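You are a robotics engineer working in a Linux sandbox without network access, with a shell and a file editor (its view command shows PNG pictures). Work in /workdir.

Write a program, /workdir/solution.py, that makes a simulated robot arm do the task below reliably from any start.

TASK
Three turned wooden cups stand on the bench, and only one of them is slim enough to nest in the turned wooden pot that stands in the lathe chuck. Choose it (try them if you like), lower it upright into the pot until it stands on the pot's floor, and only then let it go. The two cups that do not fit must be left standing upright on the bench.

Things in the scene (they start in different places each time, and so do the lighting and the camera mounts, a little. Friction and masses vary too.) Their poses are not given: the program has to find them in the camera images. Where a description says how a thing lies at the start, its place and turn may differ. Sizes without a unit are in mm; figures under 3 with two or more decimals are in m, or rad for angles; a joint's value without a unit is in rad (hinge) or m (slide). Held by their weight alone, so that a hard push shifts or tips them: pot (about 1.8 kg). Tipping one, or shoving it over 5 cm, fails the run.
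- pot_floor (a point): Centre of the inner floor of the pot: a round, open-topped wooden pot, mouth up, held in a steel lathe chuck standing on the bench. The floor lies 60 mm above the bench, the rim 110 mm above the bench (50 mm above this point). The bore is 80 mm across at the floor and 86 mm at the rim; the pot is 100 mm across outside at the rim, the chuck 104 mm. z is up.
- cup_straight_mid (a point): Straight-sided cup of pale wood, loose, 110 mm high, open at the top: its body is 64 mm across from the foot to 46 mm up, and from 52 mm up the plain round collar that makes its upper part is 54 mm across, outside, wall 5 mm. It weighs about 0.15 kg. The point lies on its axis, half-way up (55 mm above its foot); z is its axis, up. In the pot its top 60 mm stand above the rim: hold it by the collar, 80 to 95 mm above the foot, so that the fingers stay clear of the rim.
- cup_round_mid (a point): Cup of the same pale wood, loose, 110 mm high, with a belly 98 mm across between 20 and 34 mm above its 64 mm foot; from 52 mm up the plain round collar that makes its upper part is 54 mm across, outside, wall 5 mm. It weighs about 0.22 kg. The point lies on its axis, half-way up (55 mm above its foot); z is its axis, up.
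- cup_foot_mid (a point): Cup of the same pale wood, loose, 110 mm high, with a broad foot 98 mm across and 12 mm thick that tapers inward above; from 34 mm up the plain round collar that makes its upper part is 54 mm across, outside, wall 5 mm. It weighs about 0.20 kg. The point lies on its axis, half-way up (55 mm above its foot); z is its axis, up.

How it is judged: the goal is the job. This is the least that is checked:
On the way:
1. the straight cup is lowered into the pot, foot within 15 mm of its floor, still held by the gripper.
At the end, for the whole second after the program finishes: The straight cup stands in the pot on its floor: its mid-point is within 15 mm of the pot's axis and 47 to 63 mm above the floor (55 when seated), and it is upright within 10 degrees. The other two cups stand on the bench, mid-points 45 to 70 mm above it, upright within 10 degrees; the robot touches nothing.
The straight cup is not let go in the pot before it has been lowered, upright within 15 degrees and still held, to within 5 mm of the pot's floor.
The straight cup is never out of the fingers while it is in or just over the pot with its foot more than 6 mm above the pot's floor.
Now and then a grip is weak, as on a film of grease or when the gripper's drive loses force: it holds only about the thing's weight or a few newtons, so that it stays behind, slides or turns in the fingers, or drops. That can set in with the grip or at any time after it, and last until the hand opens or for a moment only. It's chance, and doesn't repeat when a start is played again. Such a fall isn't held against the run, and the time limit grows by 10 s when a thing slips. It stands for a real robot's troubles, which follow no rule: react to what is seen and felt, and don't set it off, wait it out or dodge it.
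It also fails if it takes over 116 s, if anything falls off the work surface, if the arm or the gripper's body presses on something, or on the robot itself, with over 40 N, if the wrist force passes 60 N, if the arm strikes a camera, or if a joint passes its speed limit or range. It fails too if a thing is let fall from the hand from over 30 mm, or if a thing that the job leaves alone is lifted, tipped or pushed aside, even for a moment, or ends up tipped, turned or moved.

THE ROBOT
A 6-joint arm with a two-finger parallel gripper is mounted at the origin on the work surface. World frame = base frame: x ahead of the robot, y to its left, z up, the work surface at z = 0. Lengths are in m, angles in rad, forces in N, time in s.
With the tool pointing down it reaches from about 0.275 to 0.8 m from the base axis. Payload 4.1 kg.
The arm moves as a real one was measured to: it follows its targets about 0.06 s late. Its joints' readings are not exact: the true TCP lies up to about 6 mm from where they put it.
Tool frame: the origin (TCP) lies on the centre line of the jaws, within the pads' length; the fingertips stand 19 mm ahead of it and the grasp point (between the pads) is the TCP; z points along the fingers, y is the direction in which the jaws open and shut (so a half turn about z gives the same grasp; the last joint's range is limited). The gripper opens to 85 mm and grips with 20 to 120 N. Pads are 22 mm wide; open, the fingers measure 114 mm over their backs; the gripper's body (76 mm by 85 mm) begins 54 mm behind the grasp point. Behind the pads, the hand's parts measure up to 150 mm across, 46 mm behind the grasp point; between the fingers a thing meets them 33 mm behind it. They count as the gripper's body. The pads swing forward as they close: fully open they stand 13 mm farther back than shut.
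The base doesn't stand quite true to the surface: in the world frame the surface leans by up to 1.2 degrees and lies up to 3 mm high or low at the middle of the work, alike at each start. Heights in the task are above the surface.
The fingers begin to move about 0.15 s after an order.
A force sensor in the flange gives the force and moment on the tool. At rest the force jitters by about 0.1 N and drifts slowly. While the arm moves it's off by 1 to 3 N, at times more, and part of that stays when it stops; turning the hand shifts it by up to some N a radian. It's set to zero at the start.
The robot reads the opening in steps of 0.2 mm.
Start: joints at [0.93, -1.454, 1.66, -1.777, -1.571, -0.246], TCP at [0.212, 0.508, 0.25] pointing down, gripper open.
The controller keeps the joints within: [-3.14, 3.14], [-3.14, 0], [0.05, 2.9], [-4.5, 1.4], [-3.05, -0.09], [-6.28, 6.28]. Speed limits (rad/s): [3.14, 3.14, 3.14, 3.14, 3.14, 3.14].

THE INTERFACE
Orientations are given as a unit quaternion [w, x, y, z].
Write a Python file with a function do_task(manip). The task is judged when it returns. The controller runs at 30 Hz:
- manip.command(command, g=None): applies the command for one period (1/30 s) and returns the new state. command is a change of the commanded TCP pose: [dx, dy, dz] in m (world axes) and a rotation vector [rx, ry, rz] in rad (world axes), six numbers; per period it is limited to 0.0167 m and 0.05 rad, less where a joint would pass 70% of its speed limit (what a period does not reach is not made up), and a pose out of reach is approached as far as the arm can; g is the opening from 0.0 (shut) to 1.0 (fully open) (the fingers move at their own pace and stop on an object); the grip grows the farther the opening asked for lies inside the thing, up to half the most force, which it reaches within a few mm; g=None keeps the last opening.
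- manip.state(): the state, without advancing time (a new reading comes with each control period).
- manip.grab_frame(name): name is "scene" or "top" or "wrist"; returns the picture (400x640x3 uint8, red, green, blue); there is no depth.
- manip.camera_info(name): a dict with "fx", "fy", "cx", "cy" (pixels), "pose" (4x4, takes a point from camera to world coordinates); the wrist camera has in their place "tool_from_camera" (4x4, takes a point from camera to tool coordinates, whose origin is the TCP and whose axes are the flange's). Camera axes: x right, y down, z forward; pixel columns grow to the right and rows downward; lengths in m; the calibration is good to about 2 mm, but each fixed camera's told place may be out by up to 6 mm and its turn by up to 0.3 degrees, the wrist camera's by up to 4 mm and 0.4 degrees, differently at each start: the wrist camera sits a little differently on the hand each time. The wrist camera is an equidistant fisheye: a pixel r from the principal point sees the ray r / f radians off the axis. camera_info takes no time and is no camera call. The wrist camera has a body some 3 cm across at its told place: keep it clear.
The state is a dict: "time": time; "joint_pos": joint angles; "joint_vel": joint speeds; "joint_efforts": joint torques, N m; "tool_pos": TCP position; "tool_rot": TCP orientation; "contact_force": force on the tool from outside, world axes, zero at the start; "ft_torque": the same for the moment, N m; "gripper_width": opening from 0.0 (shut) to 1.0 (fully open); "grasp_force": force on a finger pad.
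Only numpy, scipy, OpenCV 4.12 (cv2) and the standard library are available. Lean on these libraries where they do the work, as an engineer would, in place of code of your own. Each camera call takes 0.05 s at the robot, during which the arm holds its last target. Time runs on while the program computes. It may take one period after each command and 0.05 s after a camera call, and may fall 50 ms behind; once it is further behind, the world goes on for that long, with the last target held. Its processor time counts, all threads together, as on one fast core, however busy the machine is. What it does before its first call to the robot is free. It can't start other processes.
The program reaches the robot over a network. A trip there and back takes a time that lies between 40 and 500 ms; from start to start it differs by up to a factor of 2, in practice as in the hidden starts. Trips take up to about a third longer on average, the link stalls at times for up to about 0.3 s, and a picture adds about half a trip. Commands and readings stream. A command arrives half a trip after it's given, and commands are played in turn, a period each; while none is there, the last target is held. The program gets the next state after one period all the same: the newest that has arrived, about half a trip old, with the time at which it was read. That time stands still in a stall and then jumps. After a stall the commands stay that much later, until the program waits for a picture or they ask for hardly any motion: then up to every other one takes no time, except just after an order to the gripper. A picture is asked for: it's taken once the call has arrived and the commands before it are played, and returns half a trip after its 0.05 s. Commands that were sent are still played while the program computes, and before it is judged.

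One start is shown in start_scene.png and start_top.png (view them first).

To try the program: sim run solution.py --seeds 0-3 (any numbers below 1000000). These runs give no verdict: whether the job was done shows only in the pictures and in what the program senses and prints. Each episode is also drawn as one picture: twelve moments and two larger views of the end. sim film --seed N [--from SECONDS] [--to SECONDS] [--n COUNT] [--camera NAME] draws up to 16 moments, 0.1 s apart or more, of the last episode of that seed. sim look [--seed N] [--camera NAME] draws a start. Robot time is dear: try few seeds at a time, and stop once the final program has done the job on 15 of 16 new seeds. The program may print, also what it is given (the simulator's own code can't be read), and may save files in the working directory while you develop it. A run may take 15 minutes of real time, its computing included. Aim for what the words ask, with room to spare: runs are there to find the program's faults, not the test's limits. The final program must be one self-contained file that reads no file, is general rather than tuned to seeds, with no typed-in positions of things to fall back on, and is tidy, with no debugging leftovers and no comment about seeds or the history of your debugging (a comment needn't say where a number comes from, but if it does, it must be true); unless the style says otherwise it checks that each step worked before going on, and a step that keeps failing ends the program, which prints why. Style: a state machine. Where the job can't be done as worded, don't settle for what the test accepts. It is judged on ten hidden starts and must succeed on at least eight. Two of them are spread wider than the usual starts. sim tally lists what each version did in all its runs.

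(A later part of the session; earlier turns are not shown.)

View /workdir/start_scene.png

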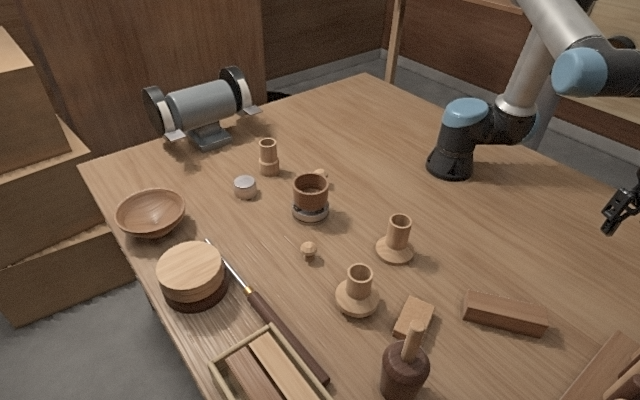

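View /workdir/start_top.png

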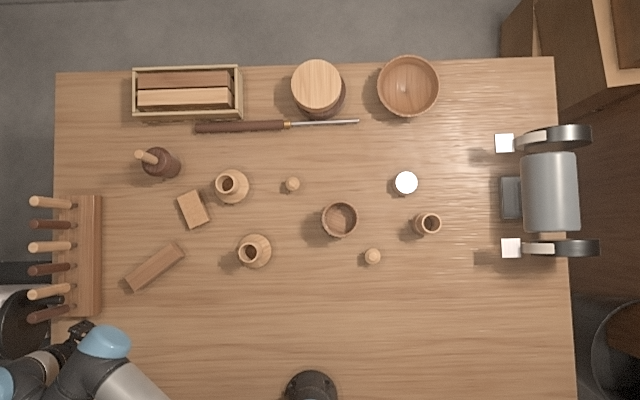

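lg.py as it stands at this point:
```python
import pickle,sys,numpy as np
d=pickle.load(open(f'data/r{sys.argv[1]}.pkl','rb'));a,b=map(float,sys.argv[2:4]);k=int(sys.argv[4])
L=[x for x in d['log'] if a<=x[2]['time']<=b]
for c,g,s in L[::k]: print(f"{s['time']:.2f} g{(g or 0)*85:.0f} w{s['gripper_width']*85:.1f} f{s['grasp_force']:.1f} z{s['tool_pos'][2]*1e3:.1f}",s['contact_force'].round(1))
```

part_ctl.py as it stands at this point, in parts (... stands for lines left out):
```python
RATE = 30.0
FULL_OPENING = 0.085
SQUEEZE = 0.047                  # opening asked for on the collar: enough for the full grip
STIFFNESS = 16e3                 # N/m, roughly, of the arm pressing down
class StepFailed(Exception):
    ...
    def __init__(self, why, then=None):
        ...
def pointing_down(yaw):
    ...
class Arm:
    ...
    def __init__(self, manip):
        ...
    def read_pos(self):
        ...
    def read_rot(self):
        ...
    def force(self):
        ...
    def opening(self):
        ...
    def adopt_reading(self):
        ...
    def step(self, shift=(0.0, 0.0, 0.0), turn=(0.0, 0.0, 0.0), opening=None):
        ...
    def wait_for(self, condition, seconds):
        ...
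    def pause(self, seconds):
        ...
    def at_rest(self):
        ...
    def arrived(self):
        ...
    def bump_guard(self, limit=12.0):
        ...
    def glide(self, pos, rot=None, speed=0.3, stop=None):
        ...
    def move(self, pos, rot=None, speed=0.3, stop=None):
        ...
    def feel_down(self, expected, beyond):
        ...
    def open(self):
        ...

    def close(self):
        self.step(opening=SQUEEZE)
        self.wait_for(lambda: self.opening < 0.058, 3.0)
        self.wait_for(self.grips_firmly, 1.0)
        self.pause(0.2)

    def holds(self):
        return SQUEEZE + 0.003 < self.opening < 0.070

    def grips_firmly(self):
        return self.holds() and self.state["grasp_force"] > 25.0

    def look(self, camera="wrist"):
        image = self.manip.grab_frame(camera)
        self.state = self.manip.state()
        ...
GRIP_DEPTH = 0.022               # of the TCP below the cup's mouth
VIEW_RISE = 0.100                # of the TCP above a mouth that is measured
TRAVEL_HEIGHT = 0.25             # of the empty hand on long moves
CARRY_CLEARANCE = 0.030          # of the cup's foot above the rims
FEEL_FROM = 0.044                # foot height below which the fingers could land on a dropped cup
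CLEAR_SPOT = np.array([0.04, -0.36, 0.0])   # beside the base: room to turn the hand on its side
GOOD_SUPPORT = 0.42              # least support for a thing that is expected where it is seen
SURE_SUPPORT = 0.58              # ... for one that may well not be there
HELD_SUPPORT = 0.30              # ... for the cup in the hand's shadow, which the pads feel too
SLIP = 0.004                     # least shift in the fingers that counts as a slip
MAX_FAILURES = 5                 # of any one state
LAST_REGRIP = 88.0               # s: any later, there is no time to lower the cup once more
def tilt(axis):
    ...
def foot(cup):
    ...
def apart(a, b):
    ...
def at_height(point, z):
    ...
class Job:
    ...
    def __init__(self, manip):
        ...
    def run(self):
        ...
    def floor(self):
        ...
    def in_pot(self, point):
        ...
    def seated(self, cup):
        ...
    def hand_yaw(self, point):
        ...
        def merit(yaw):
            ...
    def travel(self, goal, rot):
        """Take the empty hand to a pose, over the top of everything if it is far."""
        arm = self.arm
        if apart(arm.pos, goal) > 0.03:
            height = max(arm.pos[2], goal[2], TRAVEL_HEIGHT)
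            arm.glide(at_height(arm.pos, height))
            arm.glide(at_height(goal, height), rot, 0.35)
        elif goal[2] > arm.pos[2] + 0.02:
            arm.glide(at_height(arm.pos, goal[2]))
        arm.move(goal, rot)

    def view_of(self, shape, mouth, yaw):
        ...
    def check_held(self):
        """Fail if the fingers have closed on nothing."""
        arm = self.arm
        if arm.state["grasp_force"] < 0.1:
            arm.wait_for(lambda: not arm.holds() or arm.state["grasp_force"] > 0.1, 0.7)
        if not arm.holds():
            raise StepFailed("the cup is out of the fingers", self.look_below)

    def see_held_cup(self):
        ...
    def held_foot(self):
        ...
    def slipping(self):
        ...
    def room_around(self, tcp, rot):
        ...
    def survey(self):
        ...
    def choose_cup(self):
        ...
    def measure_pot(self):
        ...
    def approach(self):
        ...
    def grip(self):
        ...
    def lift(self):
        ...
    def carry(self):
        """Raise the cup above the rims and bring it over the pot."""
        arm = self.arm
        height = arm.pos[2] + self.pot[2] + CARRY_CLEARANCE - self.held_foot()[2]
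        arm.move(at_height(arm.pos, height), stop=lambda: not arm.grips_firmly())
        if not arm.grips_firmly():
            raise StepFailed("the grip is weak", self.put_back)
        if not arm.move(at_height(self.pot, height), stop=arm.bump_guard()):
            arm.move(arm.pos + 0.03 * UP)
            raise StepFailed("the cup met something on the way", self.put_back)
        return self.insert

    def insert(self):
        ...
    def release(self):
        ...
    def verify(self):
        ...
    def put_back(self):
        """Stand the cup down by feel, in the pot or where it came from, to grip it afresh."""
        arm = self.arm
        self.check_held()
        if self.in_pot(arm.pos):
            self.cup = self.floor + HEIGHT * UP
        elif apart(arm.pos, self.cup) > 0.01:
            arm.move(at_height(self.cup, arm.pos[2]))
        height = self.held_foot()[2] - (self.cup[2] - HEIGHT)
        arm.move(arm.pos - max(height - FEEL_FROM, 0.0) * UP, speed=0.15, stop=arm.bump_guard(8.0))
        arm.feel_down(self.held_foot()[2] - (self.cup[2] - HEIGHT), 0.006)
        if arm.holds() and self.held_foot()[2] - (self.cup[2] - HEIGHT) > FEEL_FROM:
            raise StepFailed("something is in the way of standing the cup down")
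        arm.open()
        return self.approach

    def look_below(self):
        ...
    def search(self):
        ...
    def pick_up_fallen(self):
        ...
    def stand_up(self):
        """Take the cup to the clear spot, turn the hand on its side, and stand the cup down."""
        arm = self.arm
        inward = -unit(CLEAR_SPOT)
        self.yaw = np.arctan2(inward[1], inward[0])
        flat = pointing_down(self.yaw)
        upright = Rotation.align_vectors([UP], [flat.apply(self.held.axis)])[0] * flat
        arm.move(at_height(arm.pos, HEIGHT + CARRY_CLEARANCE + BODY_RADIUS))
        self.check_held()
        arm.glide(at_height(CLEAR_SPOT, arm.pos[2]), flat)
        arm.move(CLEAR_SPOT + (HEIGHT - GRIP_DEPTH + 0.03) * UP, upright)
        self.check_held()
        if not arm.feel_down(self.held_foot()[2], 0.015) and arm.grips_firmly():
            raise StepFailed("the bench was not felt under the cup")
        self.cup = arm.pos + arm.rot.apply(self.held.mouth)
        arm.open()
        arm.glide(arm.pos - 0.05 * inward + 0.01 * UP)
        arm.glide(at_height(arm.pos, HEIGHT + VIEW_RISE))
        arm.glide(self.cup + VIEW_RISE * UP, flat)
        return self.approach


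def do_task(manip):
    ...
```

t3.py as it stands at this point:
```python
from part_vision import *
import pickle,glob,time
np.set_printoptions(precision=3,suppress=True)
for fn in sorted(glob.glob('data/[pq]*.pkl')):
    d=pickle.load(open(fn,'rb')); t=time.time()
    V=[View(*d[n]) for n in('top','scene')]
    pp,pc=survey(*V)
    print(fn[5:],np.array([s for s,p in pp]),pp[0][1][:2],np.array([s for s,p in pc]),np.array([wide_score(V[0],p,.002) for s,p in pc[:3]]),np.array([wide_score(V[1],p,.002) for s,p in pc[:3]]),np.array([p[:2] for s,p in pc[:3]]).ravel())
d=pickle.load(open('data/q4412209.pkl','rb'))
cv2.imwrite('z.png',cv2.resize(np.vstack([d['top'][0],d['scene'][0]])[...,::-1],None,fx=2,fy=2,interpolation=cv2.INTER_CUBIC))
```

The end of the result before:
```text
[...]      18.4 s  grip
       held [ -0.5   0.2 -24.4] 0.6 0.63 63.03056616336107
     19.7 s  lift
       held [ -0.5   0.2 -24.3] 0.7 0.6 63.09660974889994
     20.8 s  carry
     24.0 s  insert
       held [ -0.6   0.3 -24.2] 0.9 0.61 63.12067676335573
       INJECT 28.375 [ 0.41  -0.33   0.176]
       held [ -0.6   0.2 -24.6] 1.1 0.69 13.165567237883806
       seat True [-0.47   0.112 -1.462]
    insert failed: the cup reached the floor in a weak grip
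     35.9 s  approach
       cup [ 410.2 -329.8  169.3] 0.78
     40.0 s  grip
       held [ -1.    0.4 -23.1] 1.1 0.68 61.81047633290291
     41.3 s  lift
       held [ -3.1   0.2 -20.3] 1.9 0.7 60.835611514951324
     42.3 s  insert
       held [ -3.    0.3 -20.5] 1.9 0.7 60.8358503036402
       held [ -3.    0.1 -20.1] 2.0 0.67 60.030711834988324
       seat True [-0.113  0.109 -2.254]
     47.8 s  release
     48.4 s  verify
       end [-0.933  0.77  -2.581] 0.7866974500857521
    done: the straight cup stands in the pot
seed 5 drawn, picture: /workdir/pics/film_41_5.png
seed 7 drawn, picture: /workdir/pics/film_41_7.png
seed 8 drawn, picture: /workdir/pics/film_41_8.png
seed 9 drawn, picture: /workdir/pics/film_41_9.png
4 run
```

```bash
cd /workdir; python3 lg.py 4583098 20.7 23.5 3;  python3 lg.py 4583098 23.5 39 40; echo; python3 lg.py 4691466 40.2 42 2; sim film --seed 5 --from 20.8 --to 23.8 --n 16
```

View /workdir/pics/part_2_5.png

```text
20.73 g0 w52.2 f62.8 z105.3 [-1.6 -3.1 -1.5]
20.82 g0 w52.2 f62.8 z105.3 [-1.6 -2.9 -1.5]
20.93 g0 w52.2 f62.8 z105.3 [-1.6 -3.  -1.5]
21.02 g0 w52.2 f62.8 z105.5 [-1.5 -3.1 -1.6]
21.12 g0 w52.2 f62.8 z109.2 [-1.  -2.8 -2.2]
21.23 g0 w52.2 f62.8 z122.1 [-0.6 -2.8 -2.1]
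21.32 g0 w52.2 f62.8 z141.8 [ 1.2 -2.3 -0.8]
21.43 g0 w54.3 f0.0 z167.4 [-0.7 -4.2 -0.4]
21.53 g0 w54.3 f0.0 z191.0 [-2.1 -3.   0.1]
21.63 g0 w54.3 f0.0 z210.9 [-1.6 -3.1  0.6]
21.73 g0 w54.3 f0.0 z224.2 [-1.8 -3.   1. ]
21.83 g0 w54.3 f0.0 z228.4 [-1.  -2.9  0.1]
21.93 g0 w54.3 f0.0 z228.1 [-1.4 -2.9 -0.2]
22.03 g0 w54.3 f0.0 z228.0 [-1.5 -2.9 -0.1]
22.13 g0 w54.3 f0.0 z228.0 [-1.5 -3.1 -0.4]
22.23 g0 w54.3 f0.0 z228.0 [-1.5 -3.  -0.4]
22.33 g0 w54.3 f0.0 z228.0 [-1.4 -2.8 -0.2]
22.43 g0 w54.3 f0.0 z228.0 [-1.4 -2.8 -0.2]
22.52 g0 w54.3 f0.0 z227.8 [-1.5 -3.2  0.1]
22.63 g0 w54.3 f0.0 z224.4 [-1.5 -3.2  0.9]
22.73 g0 w54.3 f0.0 z217.6 [-1.5 -2.5  1.2]
22.82 g0 w54.3 f0.0 z207.8 [-1.8 -3.   0.4]
22.93 g0 w54.3 f0.0 z192.2 [-2.  -2.6  0.1]
23.02 g0 w54.3 f0.0 z180.0 [-1.1 -3.  -0.2]
23.12 g0 w54.3 f0.0 z164.1 [-1.8 -3.2 -0.1]
23.23 g0 w54.3 f0.0 z149.8 [-2.3 -3.4  0.1]
23.32 g0 w54.3 f0.0 z140.2 [-2.  -3.  -0.7]
23.43 g0 w54.3 f0.0 z133.1 [-1.1 -3.3 -0.6]
23.50 g0 w54.3 f0.0 z130.5 [-1.5 -2.8 -0.2]
24.82 g0 w54.3 f0.0 z126.3 [-1.4 -3.2  0.1]
26.18 g0 w54.3 f0.0 z120.5 [-1.4 -3.2  0.3]
27.50 g0 w54.3 f0.0 z114.7 [-1.6 -3.1  0.1]
28.83 g0 w54.3 f0.0 z108.9 [-1.8 -3.1 -0.2]
30.16 g0 w54.3 f0.0 z103.2 [-1.5 -3.2  0.2]
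31.48 g0 w54.3 f0.0 z97.5 [-1.3 -2.9  0.1]
32.83 g0 w54.3 f0.0 z91.6 [-1.4 -3.2 -0. ]
34.17 g0 w54.3 f0.0 z87.7 [-1.3 -3.   0.4]
35.50 g0 w54.3 f0.0 z84.7 [-1.3 -2.9  0.3]
36.83 g0 w54.3 f0.0 z81.7 [-1.5 -3.1  0.2]
38.16 g0 w54.3 f0.0 z80.2 [-1.9 -3.1  0.3]

40.22 g0 w85.0 f0.0 z147.3 [-1.6  3.1 -0.3]
40.28 g0 w85.0 f0.0 z147.3 [-1.7  2.7 -0.2]
40.35 g0 w81.6 f0.0 z147.3 [-1.7  2.9 -0.1]
40.42 g0 w72.8 f0.0 z147.3 [-2.   3.2 -0.2]
40.48 g0 w63.6 f0.0 z147.3 [-1.9  3.1 -0.2]
40.55 g0 w53.9 f32.1 z147.3 [-3.2  6.  18. ]
40.62 g0 w53.2 f61.8 z147.7 [-2.4  3.2  5.2]
40.68 g0 w53.2 f61.8 z147.7 [-2.2  3.2  5. ]
40.75 g0 w53.2 f61.8 z147.7 [-2.   3.2  4.8]
40.82 g0 w53.2 f61.8 z147.7 [-2.2  3.2  4.9]
40.88 g0 w53.2 f61.8 z147.7 [-2.4  3.1  4.9]
41.32 g0 w53.2 f61.8 z147.7 [-2.1  3.2  5. ]
41.38 g0 w53.2 f61.8 z147.7 [-2.1  3.   5.1]
41.45 g0 w53.2 f61.8 z147.7 [-2.1  3.2  4.8]
41.52 g0 w53.2 f62.1 z147.7 [-1.9  3.   2.9]
41.58 g0 w53.2 f63.1 z148.5 [-1.6  2.7 -3.3]
41.65 g0 w53.2 f63.1 z152.5 [-1.1  3.4 -3.1]
41.72 g0 w53.2 f63.1 z158.5 [-2.3  2.8 -2.7]
41.78 g0 w53.2 f63.1 z163.5 [-1.6  2.7 -1. ]
41.85 g0 w53.2 f63.1 z165.4 [-1.1  2.9 -1.5]
41.91 g0 w53.2 f63.1 z165.3 [-1.6  3.  -2. ]
picture: /workdir/pics/part_2_5.png
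```

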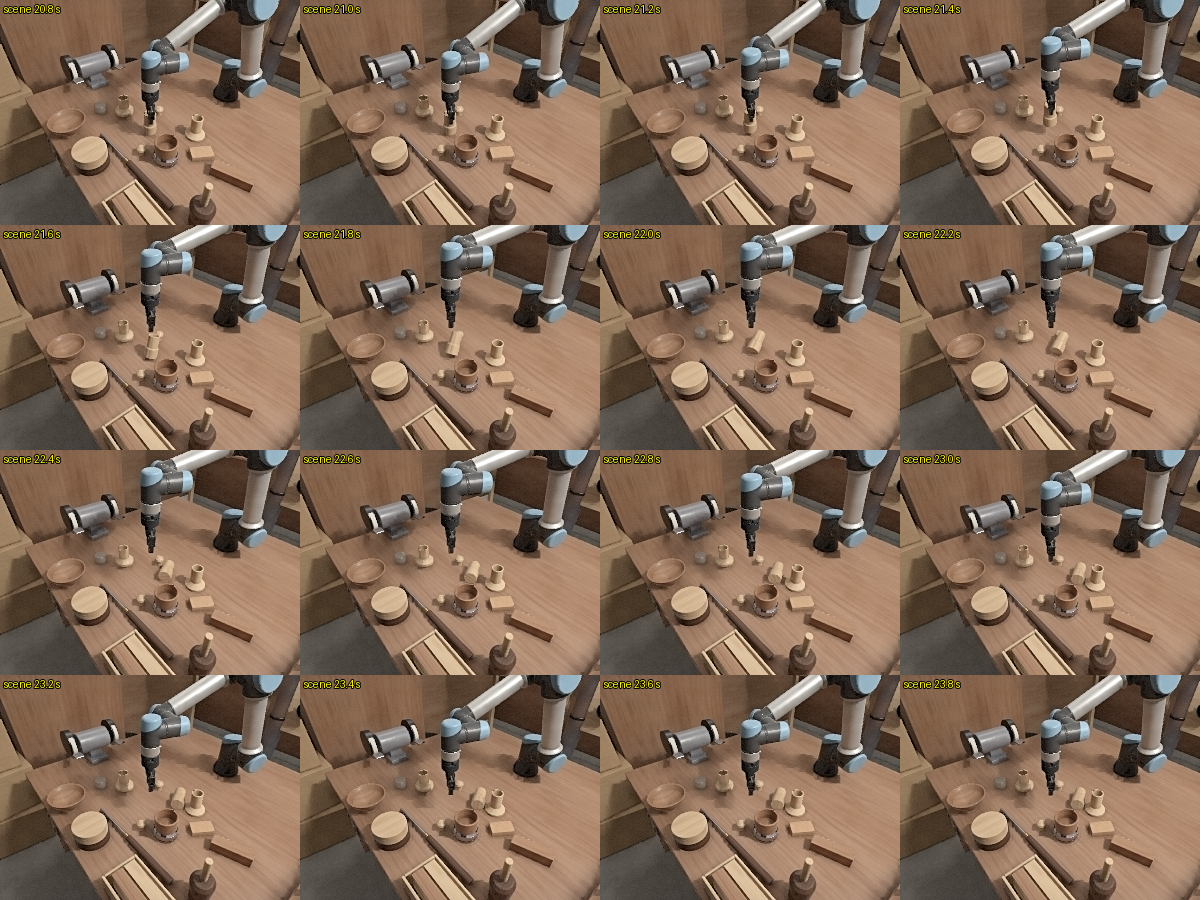

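```bash
cd /workdir; python3 - <<'E'
s=open('part_ctl.py').read()
def R(a,b):
    global s
    assert s.count(a)==1,a; s=s.replace(a,b)
R('''        """Fail if the fingers have closed on nothing."""
        arm = self.arm
        if arm.state["grasp_force"] < 0.1:
            arm.wait_for(lambda: not arm.holds() or arm.state["grasp_force"] > 0.1, 0.7)
        if not arm.holds():
''','''        """Fail if the fingers have closed on nothing, or go on feeling nothing."""
        arm = self.arm
        if not arm.touches():
            arm.wait_for(lambda: arm.touches() or not arm.holds(), 0.7)
        if not (arm.holds() and arm.touches()):
''')
R('''    def grips_firmly(self):''','''    def touches(self):
        return self.state["grasp_force"] > 0.05

    def grips_firmly(self):''')
R('''    def holds(self):
''','''    def holds(self):
        """Whether the fingers stand as far apart as the cup keeps them."""
''')
R("arm.move(at_height(self.pot, height), stop=","arm.move(at_height(self.pot, height), speed=0.4, stop=")
R("arm.glide(at_height(CLEAR_SPOT, arm.pos[2]), flat)","arm.glide(at_height(CLEAR_SPOT, arm.pos[2]), flat, 0.4)")
R("rot, 0.35)","rot, 0.4)")
R('''        height = self.held_foot()[2] - (self.cup[2] - HEIGHT)
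        arm.move(arm.pos - max(height - FEEL_FROM, 0.0) * UP, speed=0.15, stop=arm.bump_guard(8.0))
        arm.feel_down(self.held_foot()[2] - (self.cup[2] - HEIGHT), 0.006)
        if arm.holds() and self.held_foot()[2] - (self.cup[2] - HEIGHT) > FEEL_FROM:
            raise StepFailed("something is in the way of standing the cup down")
''','''        ground = self.cup[2] - HEIGHT
        drop = max(self.held_foot()[2] - ground - FEEL_FROM, 0.0)
        if not arm.move(arm.pos - drop * UP, speed=0.15, stop=arm.bump_guard(8.0)):
            arm.move(arm.pos + 0.03 * UP)
            raise StepFailed("the cup met something on the way down", self.put_back)
        self.check_held()
        arm.feel_down(self.held_foot()[2] - ground, 0.006)
        self.check_held()
''')
open('part_ctl.py','w').write(s)
E
cat part_vision.py part_ctl.py | grep -v '#DBG' > solution.py; python3 -m pyflakes solution.py 2>&1 | head; awk 'length>115' solution.py; cat solution.py
cat > t3.py <<'E'
from solution import *
import pickle,glob,time
np.set_printoptions(precision=2,suppress=True)
for fn in sorted(glob.glob('data/[pq]*.pkl')):
    d=pickle.load(open(fn,'rb')); V=[View(*d[n]) for n in('top','scene')]
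    pp=find_mouths(*V,POT,2);pc=find_mouths(*V,CUP,4)
    print(np.array([s for s,p in pp]),np.array([s for s,p in pc]),np.sort([wide_score(V[0],p,.002) for s,p in pc[:3]]))
E
python3 t3.py > o.txt
```

```bash
cd /workdir; cat o.txt; python3 - <<'E'
import pickle,glob,numpy as np
d=pickle.load(open('data/r4691466.pkl','rb'))
for p in d['pics']:
    if p[3] in('insert','grip','lift'): print(p[3],p[2]['tool_pos'].round(4))
for fn in sorted(glob.glob('data/r*.pkl')):
    L=[x[2] for x in pickle.load(open(fn,'rb'))['log']]
    F=np.array([s['contact_force'] for s in L if s['time']<16]); q=np.array([s['joint_pos'] for s in L])
    print(fn, np.linalg.norm(F[45:]-F[:-45],axis=1).max().round(1), q.min(0).round(1), q.max(0).round(1))
E
```

```text
"""Nest the straight wooden cup in the pot that stands in the lathe chuck.

The fixed cameras find the pot and the cups, the wrist camera measures them
closely and watches the cup in the hand, and the force sensor finds the pot's
floor. The job is run by the state machine in class Job.
"""
from collections import Counter, namedtuple
from operator import attrgetter

import cv2
import numpy as np
from scipy.ndimage import median_filter
from scipy.optimize import least_squares
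from scipy.spatial.transform import Rotation

UP = np.array([0.0, 0.0, 1.0])

# A turned thing, measured down from its mouth: the radius of the bore there, the outer
# profile and the circular edges that show, both as (depth, radius) pairs.
Shape = namedtuple("Shape", "bore profile circles")
CUP = Shape(0.022, ((0.0, 0.027), (0.058, 0.027), (0.064, 0.032), (0.110, 0.032)),
            ((0.0, 0.022), (0.0, 0.027), (0.058, 0.027), (0.064, 0.032), (0.110, 0.032)))
POT = Shape(0.043, ((0.0, 0.050),), ((0.0, 0.043), (0.0, 0.050)))
HEIGHT = 0.110                   # of every cup, and of the pot's rim
POT_DEPTH = 0.050
BODY_RADIUS = 0.032              # of the straight cup
PALM = 0.033                     # behind the TCP; it hides the bottom of the wrist picture
WIDE_RADIUS = 0.049              # belly or foot of the cups that do not fit
WIDE_DEPTHS = (0.076, 0.098)     # where those show, below the mouth
BENCH_CENTRE, BENCH_HALF = (0.42, 0.0), (0.42, 0.54)    # the area that is searched

# Where a thing is: the centre of its mouth, its axis from foot to mouth, and how well
# the picture bears out its outline.
Fit = namedtuple("Fit", "mouth axis support")
support = attrgetter("support")


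def unit(v):
    return v / (np.linalg.norm(v, axis=-1, keepdims=True) + 1e-12)


def across(axis, hint=(1.0, 0.013, 0.0)):
    """Two unit vectors square to the axis and to each other, the first toward the hint."""
    u = unit(hint - np.dot(hint, axis) * axis)
    return u, np.cross(axis, u)


# ---------------------------------------------------------------- vision

def sample(image, pixels):
    """The image at an (n, m, 2) array of pixel positions."""
    return cv2.remap(image, pixels.astype(np.float32), None, cv2.INTER_LINEAR, borderMode=cv2.BORDER_REPLICATE)


class View:
    """A picture with its camera model; `tool` is the TCP pose for the wrist camera."""

    def __init__(self, image, info, tool=None):
        self.tool = tool
        self.pose = np.asarray(info["pose"]) if tool is None else tool @ info["tool_from_camera"]
        self.eye = self.pose[:3, 3]
        self.focal = np.array([info["fx"], info["fy"]])
        self.centre = np.array([info["cx"], info["cy"]])
        self.log = cv2.GaussianBlur(np.log(image.astype(np.float32) + 12.0), (0, 0), 0.6)
        grey = cv2.GaussianBlur(self.log[..., 1], (0, 0), 0.6)
        self.gradient = np.dstack([cv2.Sobel(grey, cv2.CV_32F, 1, 0), cv2.Sobel(grey, cv2.CV_32F, 0, 1)]) / 8
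        self.last_row = image.shape[0] - 1
        if tool is not None:
            self.last_row = self.project(tool[:3, 3] - PALM * tool[:3, 2])[1]

    def project(self, points):
        p = (points - self.eye) @ self.pose[:3, :3]
        if self.tool is None:
            scale = 1.0 / np.maximum(p[..., 2], 1e-3)
        else:
            r = np.hypot(p[..., 0], p[..., 1]) + 1e-9
            scale = np.arctan2(r, p[..., 2]) / r
        return p[..., :2] * scale[..., None] * self.focal + self.centre

    def normals(self, points, tangents):
        """In the picture, the unit normals of edges given in space."""
        return unit(self.project(points + 1e-4 * tangents) - self.project(points))[:, ::-1] * (1, -1)

    def agreement(self, points, normals):
        """How well the picture's edges run along an outline: near 0 on any texture, at most 1."""
        g = sample(self.gradient, self.project(points))
        power = np.sum(g * g, axis=-1)
        return np.mean((2 * np.sum(g * normals, axis=-1) ** 2 - power) / (power + 0.025 ** 2), axis=-1)


class Patch:
    """A picture rectified onto a level plane, for finding circles of known size."""

    def __init__(self, view, centre, half, cell):
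        self.cell = cell
        nx, ny = np.round(np.broadcast_to(half, 2) / cell).astype(int)
        x, y = np.mgrid[-nx:nx + 1, -ny:ny + 1] * cell
        self.points = centre + np.dstack([x, y, np.zeros_like(x)])
        pixels = view.project(self.points)
        self.colour = sample(view.log, pixels)
        grey = cv2.GaussianBlur(self.colour[..., 1], (0, 0), 0.5)
        gx = cv2.Sobel(grey, cv2.CV_32F, 0, 1) / 8
        gy = cv2.Sobel(grey, cv2.CV_32F, 1, 0) / 8
        norm = np.sqrt(gx * gx + gy * gy + 0.03 ** 2)
        norm[pixels[..., 1] > view.last_row] = np.inf
        self.gx, self.gy = gx / norm, gy / norm

    def _circle(self, radius):
        n = int(radius / self.cell) + 3
        x, y = np.mgrid[-n:n + 1, -n:n + 1].astype(np.float32)
        d = np.hypot(x, y) + 1e-6
        weight = np.exp(-0.5 * ((d - radius / self.cell) / 0.6) ** 2)
        return weight / weight.sum(), x / d, y / d

    def rising(self, radius):
        """For every centre: how far the circle is an edge that is brighter outside."""
        w, x, y = self._circle(radius)
        return cv2.filter2D(self.gx, -1, w * x) + cv2.filter2D(self.gy, -1, w * y)

    def edge(self, radius):
        """For every centre: how far the circle is an edge of either sign."""
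        w, x, y = self._circle(radius)
        return (cv2.filter2D(self.gx ** 2 - self.gy ** 2, -1, w * (x * x - y * y))
                + cv2.filter2D(2 * self.gx * self.gy, -1, w * 2 * x * y))

    def rim(self, shape):
        """For every centre: how well the shape's rim, a light ring, matches (up to 1)."""
        blur = self.cell - 0.001
        inner, outer = shape.bore - blur / 2, shape.profile[0][1] + blur
        return (self.rising(inner) + self.edge(inner) - self.rising(outer) + self.edge(outer)) / 4

    def peaks(self, score, count, gap=0.04):
        """The best (score, point) pairs that lie at least `gap` apart."""
        score, found = score.copy(), []
        for _ in range(count):
            i, j = np.unravel_index(score.argmax(), score.shape)
            found.append((float(score[i, j]), self.points[i, j]))
            cv2.circle(score, (int(j), int(i)), int(gap / self.cell), -9.0, -1)
        return found


def outline(view, shape, mouth, axis):
    """Points and tangents of the shape's edges that the camera can see."""
    eye = view.eye
    u, v = across(axis, eye - mouth)
    points, tangents = [], []
    for depth, radius in shape.circles:
        angle = np.linspace(0, 2 * np.pi, 60, endpoint=False)[:, None]
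        points.append(mouth - depth * axis + radius * (np.cos(angle) * u + np.sin(angle) * v))
        tangents.append(np.cos(angle) * v - np.sin(angle) * u)
    off_axis = np.dot(eye - mouth, u)
    for (top, radius), (bottom, lower_radius) in zip(shape.profile, shape.profile[1:]):
        if radius == lower_radius and off_axis > radius:
            c = radius / off_axis
            for s in (np.sqrt(1 - c * c), -np.sqrt(1 - c * c)):
                depth = np.linspace(top, bottom, 14)[1:-1, None]
                points.append(mouth - depth * axis + radius * (c * u + s * v))
                tangents.append(np.tile(axis, (len(depth), 1)))
    points, tangents = np.vstack(points), np.vstack(tangents)
    steps = np.geomspace(0.001, 0.12, 20)[:, None, None]
    rays = points - mouth + steps * unit(eye - points)
    depth = -rays @ axis
    radial = np.linalg.norm(rays + depth[..., None] * axis, axis=-1)
    solid = np.interp(depth, *np.transpose(shape.profile), left=0.0, right=0.0)
    seen = ~(radial < solid - 0.0001).any(axis=0)
    seen &= view.project(points)[:, 1] <= view.last_row
    return points[seen], tangents[seen]


def rate(view, shape, mouth, axis):
    """A pose together with the support that the picture gives it."""
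    points, tangents = outline(view, shape, mouth, axis)
    if len(points) < 20:
        return Fit(mouth, axis, 0.0)
    return Fit(mouth, axis, float(view.agreement(points[None], view.normals(points, tangents))[0]))


def match_edges(view, points, normals, reach):
    """The strongest edge within `reach` pixels across each point: its pixel, and a weight."""
    pixels = view.project(points)
    offsets = np.arange(-reach - 0.5, reach + 0.75, 0.5)
    colour = sample(view.log, pixels[:, None] + offsets[:, None] * normals[:, None])
    strength = np.linalg.norm(colour[:, 2:] - colour[:, :-2], axis=-1)
    best = strength.argmax(axis=1)
    k = np.clip(best, 1, strength.shape[1] - 2)
    before, peak, after = (strength[np.arange(len(k)), k + d] for d in (-1, 0, 1))
    shift = offsets[k + 1] + 0.25 * (after - before) / np.maximum(2 * peak - before - after, 1e-4)
    weight = np.sqrt(np.minimum(peak / 0.2, 1.0)) * ((best == k) & (peak > 0.04))
    return pixels + shift[:, None] * normals, weight


def refine(view, shape, mouth, axis, tilt_slack, reaches=(4.0, 3.0, 2.5, 2.0)):
    """Fit the outline to the picture's edges; the axis may turn by about `tilt_slack`."""
    for reach in reaches:
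        points, tangents = outline(view, shape, mouth, axis)
        if len(points) < 20:
            break
        normals = view.normals(points, tangents)
        edges, weights = match_edges(view, points, normals, reach)
        u, v = across(axis)

        def turn(x):
            return Rotation.from_rotvec(tilt_slack * (x[3] * u + x[4] * v))

        def residuals(x):
            moved = mouth + 0.01 * x[:3] + turn(x).apply(points - mouth)
            return np.r_[weights * np.sum((view.project(moved) - edges) * normals, axis=1), x]

        x = least_squares(residuals, np.zeros(5), loss="soft_l1", f_scale=0.5, max_nfev=15).x
        mouth, axis = mouth + 0.01 * x[:3], turn(x).apply(axis)
    return rate(view, shape, mouth, axis)


def refine_best(view, shape, rough, tilt_slack):
    """Refine the likeliest of some rough fits and keep the best."""
    likeliest = sorted(rough, key=support, reverse=True)[:4]
    return max((refine(view, shape, fit.mouth, fit.axis, tilt_slack) for fit in likeliest), key=support)


def measure(view, shape, guess, reach, rises, axes=(UP,), tilt_slack=0.02):
    """Fit a thing whose mouth is within `reach` of the guess, raised by one of `rises`."""
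    rough = []
    for rise in rises:
        centre = guess + rise * UP
        patch = Patch(view, centre, reach + shape.profile[0][1] + 0.005, 0.001)
        near = np.linalg.norm(patch.points - centre, axis=-1) <= reach
        mouth = patch.peaks(np.where(near, patch.rim(shape), -1.0), 1)[0][1]
        rough.append(max((rate(view, shape, mouth, axis) for axis in axes), key=support))
    return refine_best(view, shape, rough, tilt_slack)


def wide_score(view, mouth, cell):
    """Evidence (up to 1) for a wide belly or foot under a cup's mouth."""
    scores = []
    for depth in WIDE_DEPTHS:
        patch = Patch(view, mouth - depth * UP, WIDE_RADIUS + 0.015, cell)
        near = np.linalg.norm(patch.points - mouth + depth * UP, axis=-1) <= 0.006
        scores.append(patch.edge(WIDE_RADIUS)[near].max())
    return float(max(scores))


def find_mouths(top, scene, shape, count, rise=0.0):
    """The likeliest (score, mouth) pairs of upright things, from the two fixed cameras."""
    centre = np.array([*BENCH_CENTRE, HEIGHT + rise])
    patches = [Patch(view, centre, BENCH_HALF, 0.002) for view in (top, scene)]
    slack = cv2.getStructuringElement(cv2.MORPH_ELLIPSE, (15, 15))
    score = patches[0].rim(shape) + cv2.dilate(patches[1].rim(shape), slack)
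    return patches[0].peaks(score / 2, count)


def new_pale_places(before, now, count):
    """(score, middle) of the cup-sized places that have changed and are paler than the bench."""
    centre = np.array([*BENCH_CENTRE, BODY_RADIUS])
    old, new = (Patch(view, centre, BENCH_HALF, 0.003) for view in (before, now))
    paleness = cv2.GaussianBlur(new.colour @ np.float32([-2, 5, -2]), (0, 0), 1.0)
    bench = median_filter(paleness[::4, ::4], 17)
    pale = np.clip((paleness - cv2.resize(bench, paleness.shape[::-1])) / 0.15, 0.0, 1.0)
    change = cv2.GaussianBlur(new.colour - old.colour, (0, 0), 1.0)
    change = np.linalg.norm(change - np.median(change, axis=(0, 1)), axis=-1)
    changed = np.clip(change / 0.05 - 0.5, 0.0, 1.0)
    return new.peaks(cv2.GaussianBlur(pale * changed, (0, 0), 8), count, 0.08)


def measure_lying(view, middle, headings, reach):
    """Fit the straight cup lying on its side, its middle within `reach` of the guess."""
    x, y = np.meshgrid(*2 * [np.arange(-reach, reach + 1e-6, 0.003)])
    shifts = np.column_stack([x.ravel(), y.ravel(), np.zeros(x.size)])
    rough = []
    for heading in headings:
        axis = np.array([np.cos(heading), np.sin(heading), 0.0])
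        mouth = middle + HEIGHT / 2 * axis
        points, tangents = (part[::2] for part in outline(view, CUP, mouth, axis))
        score = view.agreement(points + shifts[:, None], view.normals(points, tangents))
        rough.append(Fit(mouth + shifts[score.argmax()], axis, score.max()))
    return refine_best(view, CUP, rough, 0.1)


# ---------------------------------------------------------------- robot

RATE = 30.0
FULL_OPENING = 0.085
SQUEEZE = 0.047                  # opening asked for on the collar: enough for the full grip
STIFFNESS = 16e3                 # N/m, roughly, of the arm pressing down


class StepFailed(Exception):
    """A step did not work; `then` is the state to go on with, or None to give up."""

    def __init__(self, why, then=None):
        super().__init__(why)
        self.then = then


def pointing_down(yaw):
    return Rotation.from_euler("xz", [np.pi, yaw])


class Arm:
    """Motion on top of the streaming interface; `pos` and `rot` are the commanded pose."""

    def __init__(self, manip):
        self.manip = manip
        self.state = manip.state()
        self.wrist = manip.camera_info("wrist")
        self.wrist["tool_from_camera"] = np.array(self.wrist["tool_from_camera"])
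        self.adopt_reading()

    @property
    def read_pos(self):
        return np.array(self.state["tool_pos"])

    @property
    def read_rot(self):
        return Rotation.from_quat(self.state["tool_rot"], scalar_first=True)

    @property
    def force(self):
        return np.array(self.state["contact_force"])

    @property
    def opening(self):
        return self.state["gripper_width"] * FULL_OPENING

    def adopt_reading(self):
        self.pos, self.rot = self.read_pos, self.read_rot

    def step(self, shift=(0.0, 0.0, 0.0), turn=(0.0, 0.0, 0.0), opening=None):
        g = None if opening is None else opening / FULL_OPENING
        self.state = self.manip.command(np.r_[shift, turn], g)
        self.pos = self.pos + shift
        self.rot = Rotation.from_rotvec(turn) * self.rot

    def wait_for(self, condition, seconds):
        """Hold still until the condition has held for a few readings; False on a timeout."""
< truncated lines 335-519 >
...       return self.pot - POT_DEPTH * UP

    def in_pot(self, point):
        return apart(point, self.pot) < 0.03

    def seated(self, cup):
        base = foot(cup)
        return apart(base, self.pot) < 0.012 and -0.012 < base[2] - self.floor[2] < 0.006 and tilt(cup.axis) < 6

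    def hand_yaw(self, point):
        """The turn of the hand that keeps the open fingers clear of the other tall things."""
        def merit(yaw):
            jaws = point + np.linspace(-0.07, 0.07, 15)[:, None] * pointing_down(yaw).apply([0, 1, 0])
            room = min(np.linalg.norm((jaws - p)[:, :2], axis=1).min() - r for p, r in tall)
            return min(room, 0.055) + 0.005 * np.cos(yaw - inward)

        tall = [(p, 0.03) for p in self.others] + [(self.pot, 0.05)]
        inward = np.arctan2(BENCH_CENTRE[1] - point[1], BENCH_CENTRE[0] - point[0])
        return max(np.radians(np.arange(-165, 180, 15)), key=merit)

    def travel(self, goal, rot):
        """Take the empty hand to a pose, over the top of everything if it is far."""
        arm = self.arm
        if apart(arm.pos, goal) > 0.03:
            height = max(arm.pos[2], goal[2], TRAVEL_HEIGHT)
            arm.glide(at_height(arm.pos, height))
            arm.glide(at_height(goal, height), rot, 0.4)
        elif goal[2] > arm.pos[2] + 0.02:
            arm.glide(at_height(arm.pos, goal[2]))
        arm.move(goal, rot)

    def view_of(self, shape, mouth, yaw):
        """Look down on an upright thing with the wrist camera and measure it."""
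        self.travel(mouth + VIEW_RISE * UP, pointing_down(yaw))
        view = self.arm.look()
        return view, measure(view, shape, mouth, 0.03, np.arange(-0.018, 0.019, 0.006))

    def check_held(self):
        """Fail if the fingers have closed on nothing, or go on feeling nothing."""
        arm = self.arm
        if not arm.touches():
            arm.wait_for(lambda: arm.touches() or not arm.holds(), 0.7)
        if not (arm.holds() and arm.touches()):
            raise StepFailed("the cup is out of the fingers", self.look_below)

    def see_held_cup(self):
        """Measure the upright cup in the hand and note where it sits there."""
        view = self.arm.look()
        self.check_held()
        rot, tcp = view.tool[:3, :3], view.tool[:3, 3]
        cup = refine(view, CUP, tcp + rot @ self.held.mouth, rot @ self.held.axis, 0.1)
        if cup.support < SURE_SUPPORT:
            axes = Rotation.from_rotvec(np.arange(-20, 21, 5)[:, None] * rot[:, 1], degrees=True).apply(UP)
            found = measure(view, CUP, tcp, 0.016, np.arange(-0.016, 0.035, 0.004), axes, 0.1)
            if found.support > cup.support + 0.03:
                cup = found
        if cup.support < HELD_SUPPORT:
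            raise StepFailed("the cup in the hand cannot be made out", self.put_back)
        self.held = Fit((cup.mouth - tcp) @ rot, cup.axis @ rot, cup.support)
        return cup

    def held_foot(self):
        """Where the foot of the held cup is, going by how it last sat in the hand."""
        return self.arm.pos + self.arm.rot.apply(foot(self.held))

    def slipping(self):
        """Whether the grip feels weak, or the cup was seen to have moved in it."""
        return (not self.arm.grips_firmly()
                or np.linalg.norm(self.held.mouth - self.gripped.mouth) > SLIP
                or np.linalg.norm(self.held.axis - self.gripped.axis) > np.radians(4))

    def room_around(self, tcp, rot):
        """Least gap between the open hand, low over the bench, and the pot and the other cups."""
        signs = np.array([[1, 1, 0], [1, -1, 0], [-1, 1, 0], [-1, -1, 0], [1, 0, 0], [-1, 0, 0]])
        fingers = tcp + rot.apply(signs * (0.011, 0.057, 0.0))
        body = tcp + rot.apply(np.vstack([signs * (0.038, 0.043, 0.0), signs * (0.018, 0.075, 0.0)]))
        gaps = [apart(point, self.pot) - 0.052 for point in (*fingers, *body)]
        for other in self.others:
            gaps += [apart(point, other) - WIDE_RADIUS for point in fingers]
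            gaps += [apart(point, other) - 0.027 for point in body]
        return min(gaps)

    # ---- states

    def survey(self):
        """Find the pot and the cups with the fixed cameras, and rank the cups by width."""
        top, scene = self.arm.look("top"), self.arm.look("scene")
        self.first_top = top
        pot_score, self.pot = find_mouths(top, scene, POT, 1)[0]
        cups = [mouth for score, mouth in find_mouths(top, scene, CUP, 3) if score > 0.35]
        if pot_score < 0.3 or not cups:
            raise StepFailed("the pot or the cups are not in sight", self.survey)
        self.cup, *self.others = sorted(cups, key=lambda mouth: wide_score(top, mouth, 0.002))
        return self.choose_cup

    def choose_cup(self):
        """Confirm the cup from two sides; the two views also show how the wrist camera sits."""
        self.yaw = self.hand_yaw(self.cup)
        sideways = min((self.yaw - np.pi / 2, self.yaw + np.pi / 2), key=abs)
        seen = []
        for yaw in (sideways, self.yaw):
            view, cup = self.view_of(CUP, self.cup, yaw)
            if cup.support < GOOD_SUPPORT or wide_score(view, cup.mouth, 0.001) > 0.45:
                self.cup, *self.others = *self.others, self.cup
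                raise StepFailed("this is not the straight cup", self.choose_cup)
            seen.append((view.tool[:2, :2], cup.mouth))
        (rot_a, mouth_a), (rot_b, mouth_b) = seen
        error = np.linalg.solve(rot_a - rot_b, (mouth_a - mouth_b)[:2])
        if np.linalg.norm(error) > 0.010:
            raise StepFailed("the two views of the cup disagree", self.choose_cup)
        self.arm.wrist["tool_from_camera"][:2, 3] -= error
        self.cup = mouth_b - np.r_[rot_b @ error, 0.0]
        return self.measure_pot

    def measure_pot(self):
        _, pot = self.view_of(POT, self.pot, self.yaw)
        if pot.support < GOOD_SUPPORT:
            raise StepFailed("the pot's rim cannot be made out", self.measure_pot)
        self.pot = pot.mouth
        return self.approach

    def approach(self):
        """Measure the standing cup and bring the open fingers down around its collar."""
        arm = self.arm
        _, cup = self.view_of(CUP, self.cup, self.yaw)
        if cup.support < GOOD_SUPPORT:
            raise StepFailed("the cup does not stand here", self.search)
        self.cup = cup.mouth
        arm.glide(at_height(cup.mouth, arm.pos[2]))
        if not arm.move(cup.mouth - GRIP_DEPTH * UP, speed=0.12, stop=arm.bump_guard(8.0)):
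            raise StepFailed("the fingers met something", self.approach)
        return self.grip

    def grip(self):
        arm = self.arm
        arm.close()
        if arm.grips_firmly():
            self.held = Fit(np.array([0.0, 0.0, -GRIP_DEPTH - 0.002]), -UP, 1.0)
            self.see_held_cup()
            self.gripped = self.held
        if not arm.grips_firmly():
            then = self.grip if arm.holds() else self.search
            arm.open()
            raise StepFailed("no firm grip on the collar", then)
        return self.lift

    def lift(self):
        """Raise the cup a little, and see that it comes along."""
        self.arm.move(self.arm.pos + 0.018 * UP)
        self.see_held_cup()
        if self.slipping():
            raise StepFailed("the grip is weak", self.put_back)
        return self.insert if self.in_pot(self.cup) else self.carry

    def carry(self):
        """Raise the cup above the rims and bring it over the pot."""
        arm = self.arm
        height = arm.pos[2] + self.pot[2] + CARRY_CLEARANCE - self.held_foot()[2]
        arm.move(at_height(arm.pos, height), stop=lambda: not arm.grips_firmly())
        if not arm.grips_firmly():
            raise StepFailed("the grip is weak", self.put_back)
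        if not arm.move(at_height(self.pot, height), speed=0.4, stop=arm.bump_guard()):
            arm.move(arm.pos + 0.03 * UP)
            raise StepFailed("the cup met something on the way", self.put_back)
        return self.insert

    def insert(self):
        """Line the cup up with the pot and lower it until the floor bears it."""
        arm = self.arm
        cup = self.see_held_cup()
        self.gripped = self.held
        level = Rotation.align_vectors([UP], [cup.axis])[0] if tilt(cup.axis) > 3 else Rotation.identity()
        on_floor = self.floor + level.apply(arm.pos - foot(cup))
        height = foot(cup)[2] - self.floor[2]
        arm.glide(on_floor + height * UP, level * arm.rot, 0.08)
        if not arm.move(on_floor + min(height, FEEL_FROM) * UP, speed=0.08, stop=arm.bump_guard(8.0)):
            raise StepFailed("the cup met the pot's rim", self.carry)
        self.check_held()
        borne = arm.feel_down(min(height, FEEL_FROM), 0.006)
        cup = self.see_held_cup()
        if not borne and not self.slipping():
            raise StepFailed("the pot's floor was not felt", self.insert)
        if not self.seated(cup):
            inside = foot(cup)[2] < self.pot[2] - 0.01 and apart(foot(cup), self.pot) < 0.012
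            raise StepFailed("the cup stops short of the pot's floor", self.insert if inside else self.carry)
        self.cup = cup.mouth
        if self.slipping() and arm.state["time"] < LAST_REGRIP:
            arm.open()
            raise StepFailed("the cup reached the floor in a weak grip", self.approach)
        return self.release

    def release(self):
        self.arm.open()
        return self.verify

    def verify(self):
        """Withdraw, and see that the cup stands on the pot's floor."""
        _, cup = self.view_of(CUP, self.cup, self.yaw)
        if cup.support < GOOD_SUPPORT or not self.seated(cup):
            raise StepFailed("the cup is not seen standing in the pot", self.search)
        return None

    def put_back(self):
        """Stand the cup down by feel, in the pot or where it came from, to grip it afresh."""
        arm = self.arm
        self.check_held()
        if self.in_pot(arm.pos):
            self.cup = self.floor + HEIGHT * UP
        elif apart(arm.pos, self.cup) > 0.01:
            arm.move(at_height(self.cup, arm.pos[2]))
        ground = self.cup[2] - HEIGHT
        drop = max(self.held_foot()[2] - ground - FEEL_FROM, 0.0)
        if not arm.move(arm.pos - drop * UP, speed=0.15, stop=arm.bump_guard(8.0)):
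            arm.move(arm.pos + 0.03 * UP)
            raise StepFailed("the cup met something on the way down", self.put_back)
        self.check_held()
        arm.feel_down(self.held_foot()[2] - ground, 0.006)
        self.check_held()
        arm.open()
        return self.approach

    def look_below(self):
        """A cup that slipped out over the pot, or over its old place, may stand right there."""
        self.arm.open()
        if self.in_pot(self.arm.pos):
            self.cup = self.floor + HEIGHT * UP
        if apart(self.arm.pos, self.cup) < 0.03:
            _, cup = self.view_of(CUP, self.cup, self.yaw)
            if cup.support > SURE_SUPPORT:
                self.cup = cup.mouth
                return self.approach
        return self.search

    def search(self):
        """Get out of the fixed cameras' way and find the cup that was lost."""
        self.travel(*self.park)
        top, scene = self.arm.look("top"), self.arm.look("scene")
        nested = [(score, mouth) for score, mouth in find_mouths(top, scene, CUP, 4, HEIGHT - POT_DEPTH)
                  if self.in_pot(mouth)]
        loose = [(score, mouth) for score, mouth in find_mouths(top, scene, CUP, 4)
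                 if all(apart(mouth, p) > 0.05 for p in self.others + [self.pot])]
        score, mouth = max(nested + loose, key=lambda found: found[0], default=(0.0, None))
        if score > 0.45:
            self.cup = mouth
            if not self.in_pot(mouth):
                self.yaw = self.hand_yaw(mouth)
            return self.approach
        self.fallen = [place for score, place in new_pale_places(self.first_top, top, 3) if score > 0.12]
        if not self.fallen:
            raise StepFailed("the cup is nowhere to be seen", self.search)
        return self.pick_up_fallen

    def pick_up_fallen(self):
        """Take the lying cup by its collar, from above, with its mouth on the camera's side."""
        arm = self.arm
        middle = self.fallen[0]
        self.travel(at_height(middle, HEIGHT + VIEW_RISE), arm.rot)
        cup = measure_lying(arm.look(), middle, np.radians(np.arange(0, 360, 10)), 0.03)
        if cup.support < GOOD_SUPPORT or abs(cup.axis[2]) > 0.25 or abs(cup.mouth[2] - BODY_RADIUS) > 0.025:
            del self.fallen[0]
            raise StepFailed("no cup lies flat here", self.pick_up_fallen if self.fallen else self.search)
        rot = pointing_down(np.arctan2(cup.axis[1], cup.axis[0]))
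        arm.move(at_height(cup.mouth - GRIP_DEPTH * cup.axis, 0.15), rot)
        cup = refine(arm.look(), CUP, cup.mouth, cup.axis, 0.1, (7.0, 5.0, 3.0, 2.5, 2.0))
        if cup.support < GOOD_SUPPORT:
            raise StepFailed("the lying cup has moved", self.pick_up_fallen)
        rot = pointing_down(np.arctan2(cup.axis[1], cup.axis[0]))
        tcp = cup.mouth - GRIP_DEPTH * cup.axis + 0.003 * UP
        if self.room_around(tcp, rot) < 0.002:
            raise StepFailed("the cup lies too close to the pot or another cup to be picked up")
        arm.glide(at_height(tcp, arm.pos[2]), rot)
        if not arm.move(tcp, speed=0.08, stop=arm.bump_guard(6.0)):
            raise StepFailed("the fingers met something", self.pick_up_fallen)
        arm.close()
        if arm.grips_firmly():
            arm.move(tcp + 0.015 * UP)
        if not arm.grips_firmly():
            arm.feel_down(arm.pos[2] - tcp[2], 0.0)
            arm.open()
            raise StepFailed("no firm grip on the collar", self.pick_up_fallen)
        self.held = Fit(rot.inv().apply(cup.mouth - tcp), rot.inv().apply(cup.axis), cup.support)
        return self.stand_up

    def stand_up(self):
        """Take the cup to the clear spot, turn the hand on its side, and stand the cup down."""
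        arm = self.arm
        inward = -unit(CLEAR_SPOT)
        self.yaw = np.arctan2(inward[1], inward[0])
        flat = pointing_down(self.yaw)
        upright = Rotation.align_vectors([UP], [flat.apply(self.held.axis)])[0] * flat
        arm.move(at_height(arm.pos, HEIGHT + CARRY_CLEARANCE + BODY_RADIUS))
        self.check_held()
        arm.glide(at_height(CLEAR_SPOT, arm.pos[2]), flat, 0.4)
        arm.move(CLEAR_SPOT + (HEIGHT - GRIP_DEPTH + 0.03) * UP, upright)
        self.check_held()
        if not arm.feel_down(self.held_foot()[2], 0.015) and arm.grips_firmly():
            raise StepFailed("the bench was not felt under the cup")
        self.cup = arm.pos + arm.rot.apply(self.held.mouth)
        arm.open()
        arm.glide(arm.pos - 0.05 * inward + 0.01 * UP)
        arm.glide(at_height(arm.pos, HEIGHT + VIEW_RISE))
        arm.glide(self.cup + VIEW_RISE * UP, flat)
        return self.approach


def do_task(manip):
    Job(manip).run()
```

```text
[0.65 0.23] [0.87 0.85 0.74 0.3 ] [0.1  0.88 0.92]
[0.61 0.24] [0.8  0.67 0.66 0.32] [0.26 0.86 0.88]
[0.6  0.29] [0.86 0.8  0.69 0.26] [0.12 0.74 0.89]
[0.74 0.21] [0.83 0.61 0.49 0.33] [0.22 0.76 0.84]
[0.63 0.25] [0.86 0.78 0.75 0.32] [0.19 0.78 0.84]
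[0.76 0.25] [0.87 0.87 0.76 0.33] [0.26 0.78 0.91]
[0.58 0.25] [0.81 0.8  0.58 0.28] [0.09 0.78 0.84]
[0.72 0.25] [0.86 0.8  0.8  0.3 ] [0.24 0.83 0.92]
[0.63 0.32] [0.86 0.79 0.72 0.27] [0.07 0.79 0.86]
[0.74 0.22] [0.8  0.77 0.68 0.29] [0.07 0.82 0.86]
[0.59 0.29] [0.8  0.8  0.76 0.27] [0.09 0.64 0.69]
[0.66 0.3 ] [0.81 0.77 0.73 0.32] [0.2  0.79 0.88]
[0.64 0.26] [0.79 0.76 0.75 0.27] [0.24 0.73 0.81]
[0.66 0.23] [0.84 0.78 0.75 0.29] [0.13 0.7  0.81]
[0.57 0.28] [0.83 0.82 0.79 0.28] [0.23 0.66 0.82]
[0.6  0.24] [0.83 0.81 0.66 0.28] [0.09 0.82 0.84]
[0.55 0.23] [0.8  0.8  0.72 0.25] [0.17 0.74 0.85]
[0.6  0.23] [0.81 0.8  0.79 0.3 ] [0.21 0.63 0.72]
grip [ 0.6792 -0.1924  0.0869]
lift [ 0.6789 -0.1922  0.1042]
insert [ 0.4099 -0.3287  0.2278]
insert [ 0.4103 -0.3303  0.1461]
grip [ 0.4103 -0.3299  0.1477]
lift [ 0.4101 -0.3296  0.1652]
insert [ 0.4101 -0.3296  0.1652]
insert [ 0.4105 -0.3295  0.1498]
data/r4392346.pkl 4.0 [-0.4 -1.5  1.5 -2.2 -1.6 -3. ] [ 0.9 -1.2  1.8 -1.7 -1.6 -0.2]
data/r4499778.pkl 6.2 [-0.3 -1.7  1.2 -2.  -1.6 -3.2] [ 0.9 -1.   2.1 -1.7 -1.6 -0.2]
data/r4507729.pkl 5.6 [-0.5 -1.6  1.3 -2.2 -1.6 -0.2] [ 0.9 -1.1  1.8 -1.7 -1.6  2.1]
data/r4521598.pkl 3.2 [-1.8 -1.9  1.2 -2.4 -1.8 -3.5] [ 0.9 -0.7  2.4 -0.4 -1.6 -0.2]
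data/r4543361.pkl 6.6 [-1.  -1.8  1.7 -2.2 -1.6 -2.6] [ 0.9 -1.4  2.  -1.7 -1.6 -0.2]
data/r4544544.pkl 8.4 [-0.9 -1.7  1.3 -2.1 -1.6 -3.2] [ 0.9 -1.   2.1 -1.7 -1.6  0.6]
data/r4550537.pkl 8.9 [-0.8 -1.9  1.2 -2.1 -1.6 -2.6] [ 0.9 -1.   2.  -1.7 -1.6 -0.2]
data/r4583098.pkl 6.5 [-1.8 -1.9  1.2 -2.4 -1.8 -4.1] [ 0.9 -0.7  2.4 -0.4 -1.6 -0.2]
data/r4658342.pkl 4.9 [-1.  -2.1  1.4 -2.3 -1.6 -2. ] [ 0.9 -1.2  2.2 -1.6 -1.6 -0.2]
data/r4691466.pkl 4.2 [-0.9 -1.5  1.1 -2.1 -1.6 -3.6] [ 0.9 -1.   1.9 -1.6 -1.6 -0.2]
data/r4711269.pkl 5.8 [-0.8 -1.7  1.6 -2.2 -1.6 -0.2] [ 0.9 -1.2  2.1 -1.7 -1.6  2.2]
data/r4812056.pkl 3.5 [-0.5 -1.8  1.2 -2.2 -1.6 -2.5] [ 0.9 -1.1  2.  -1.6 -1.6 -0.2]
```

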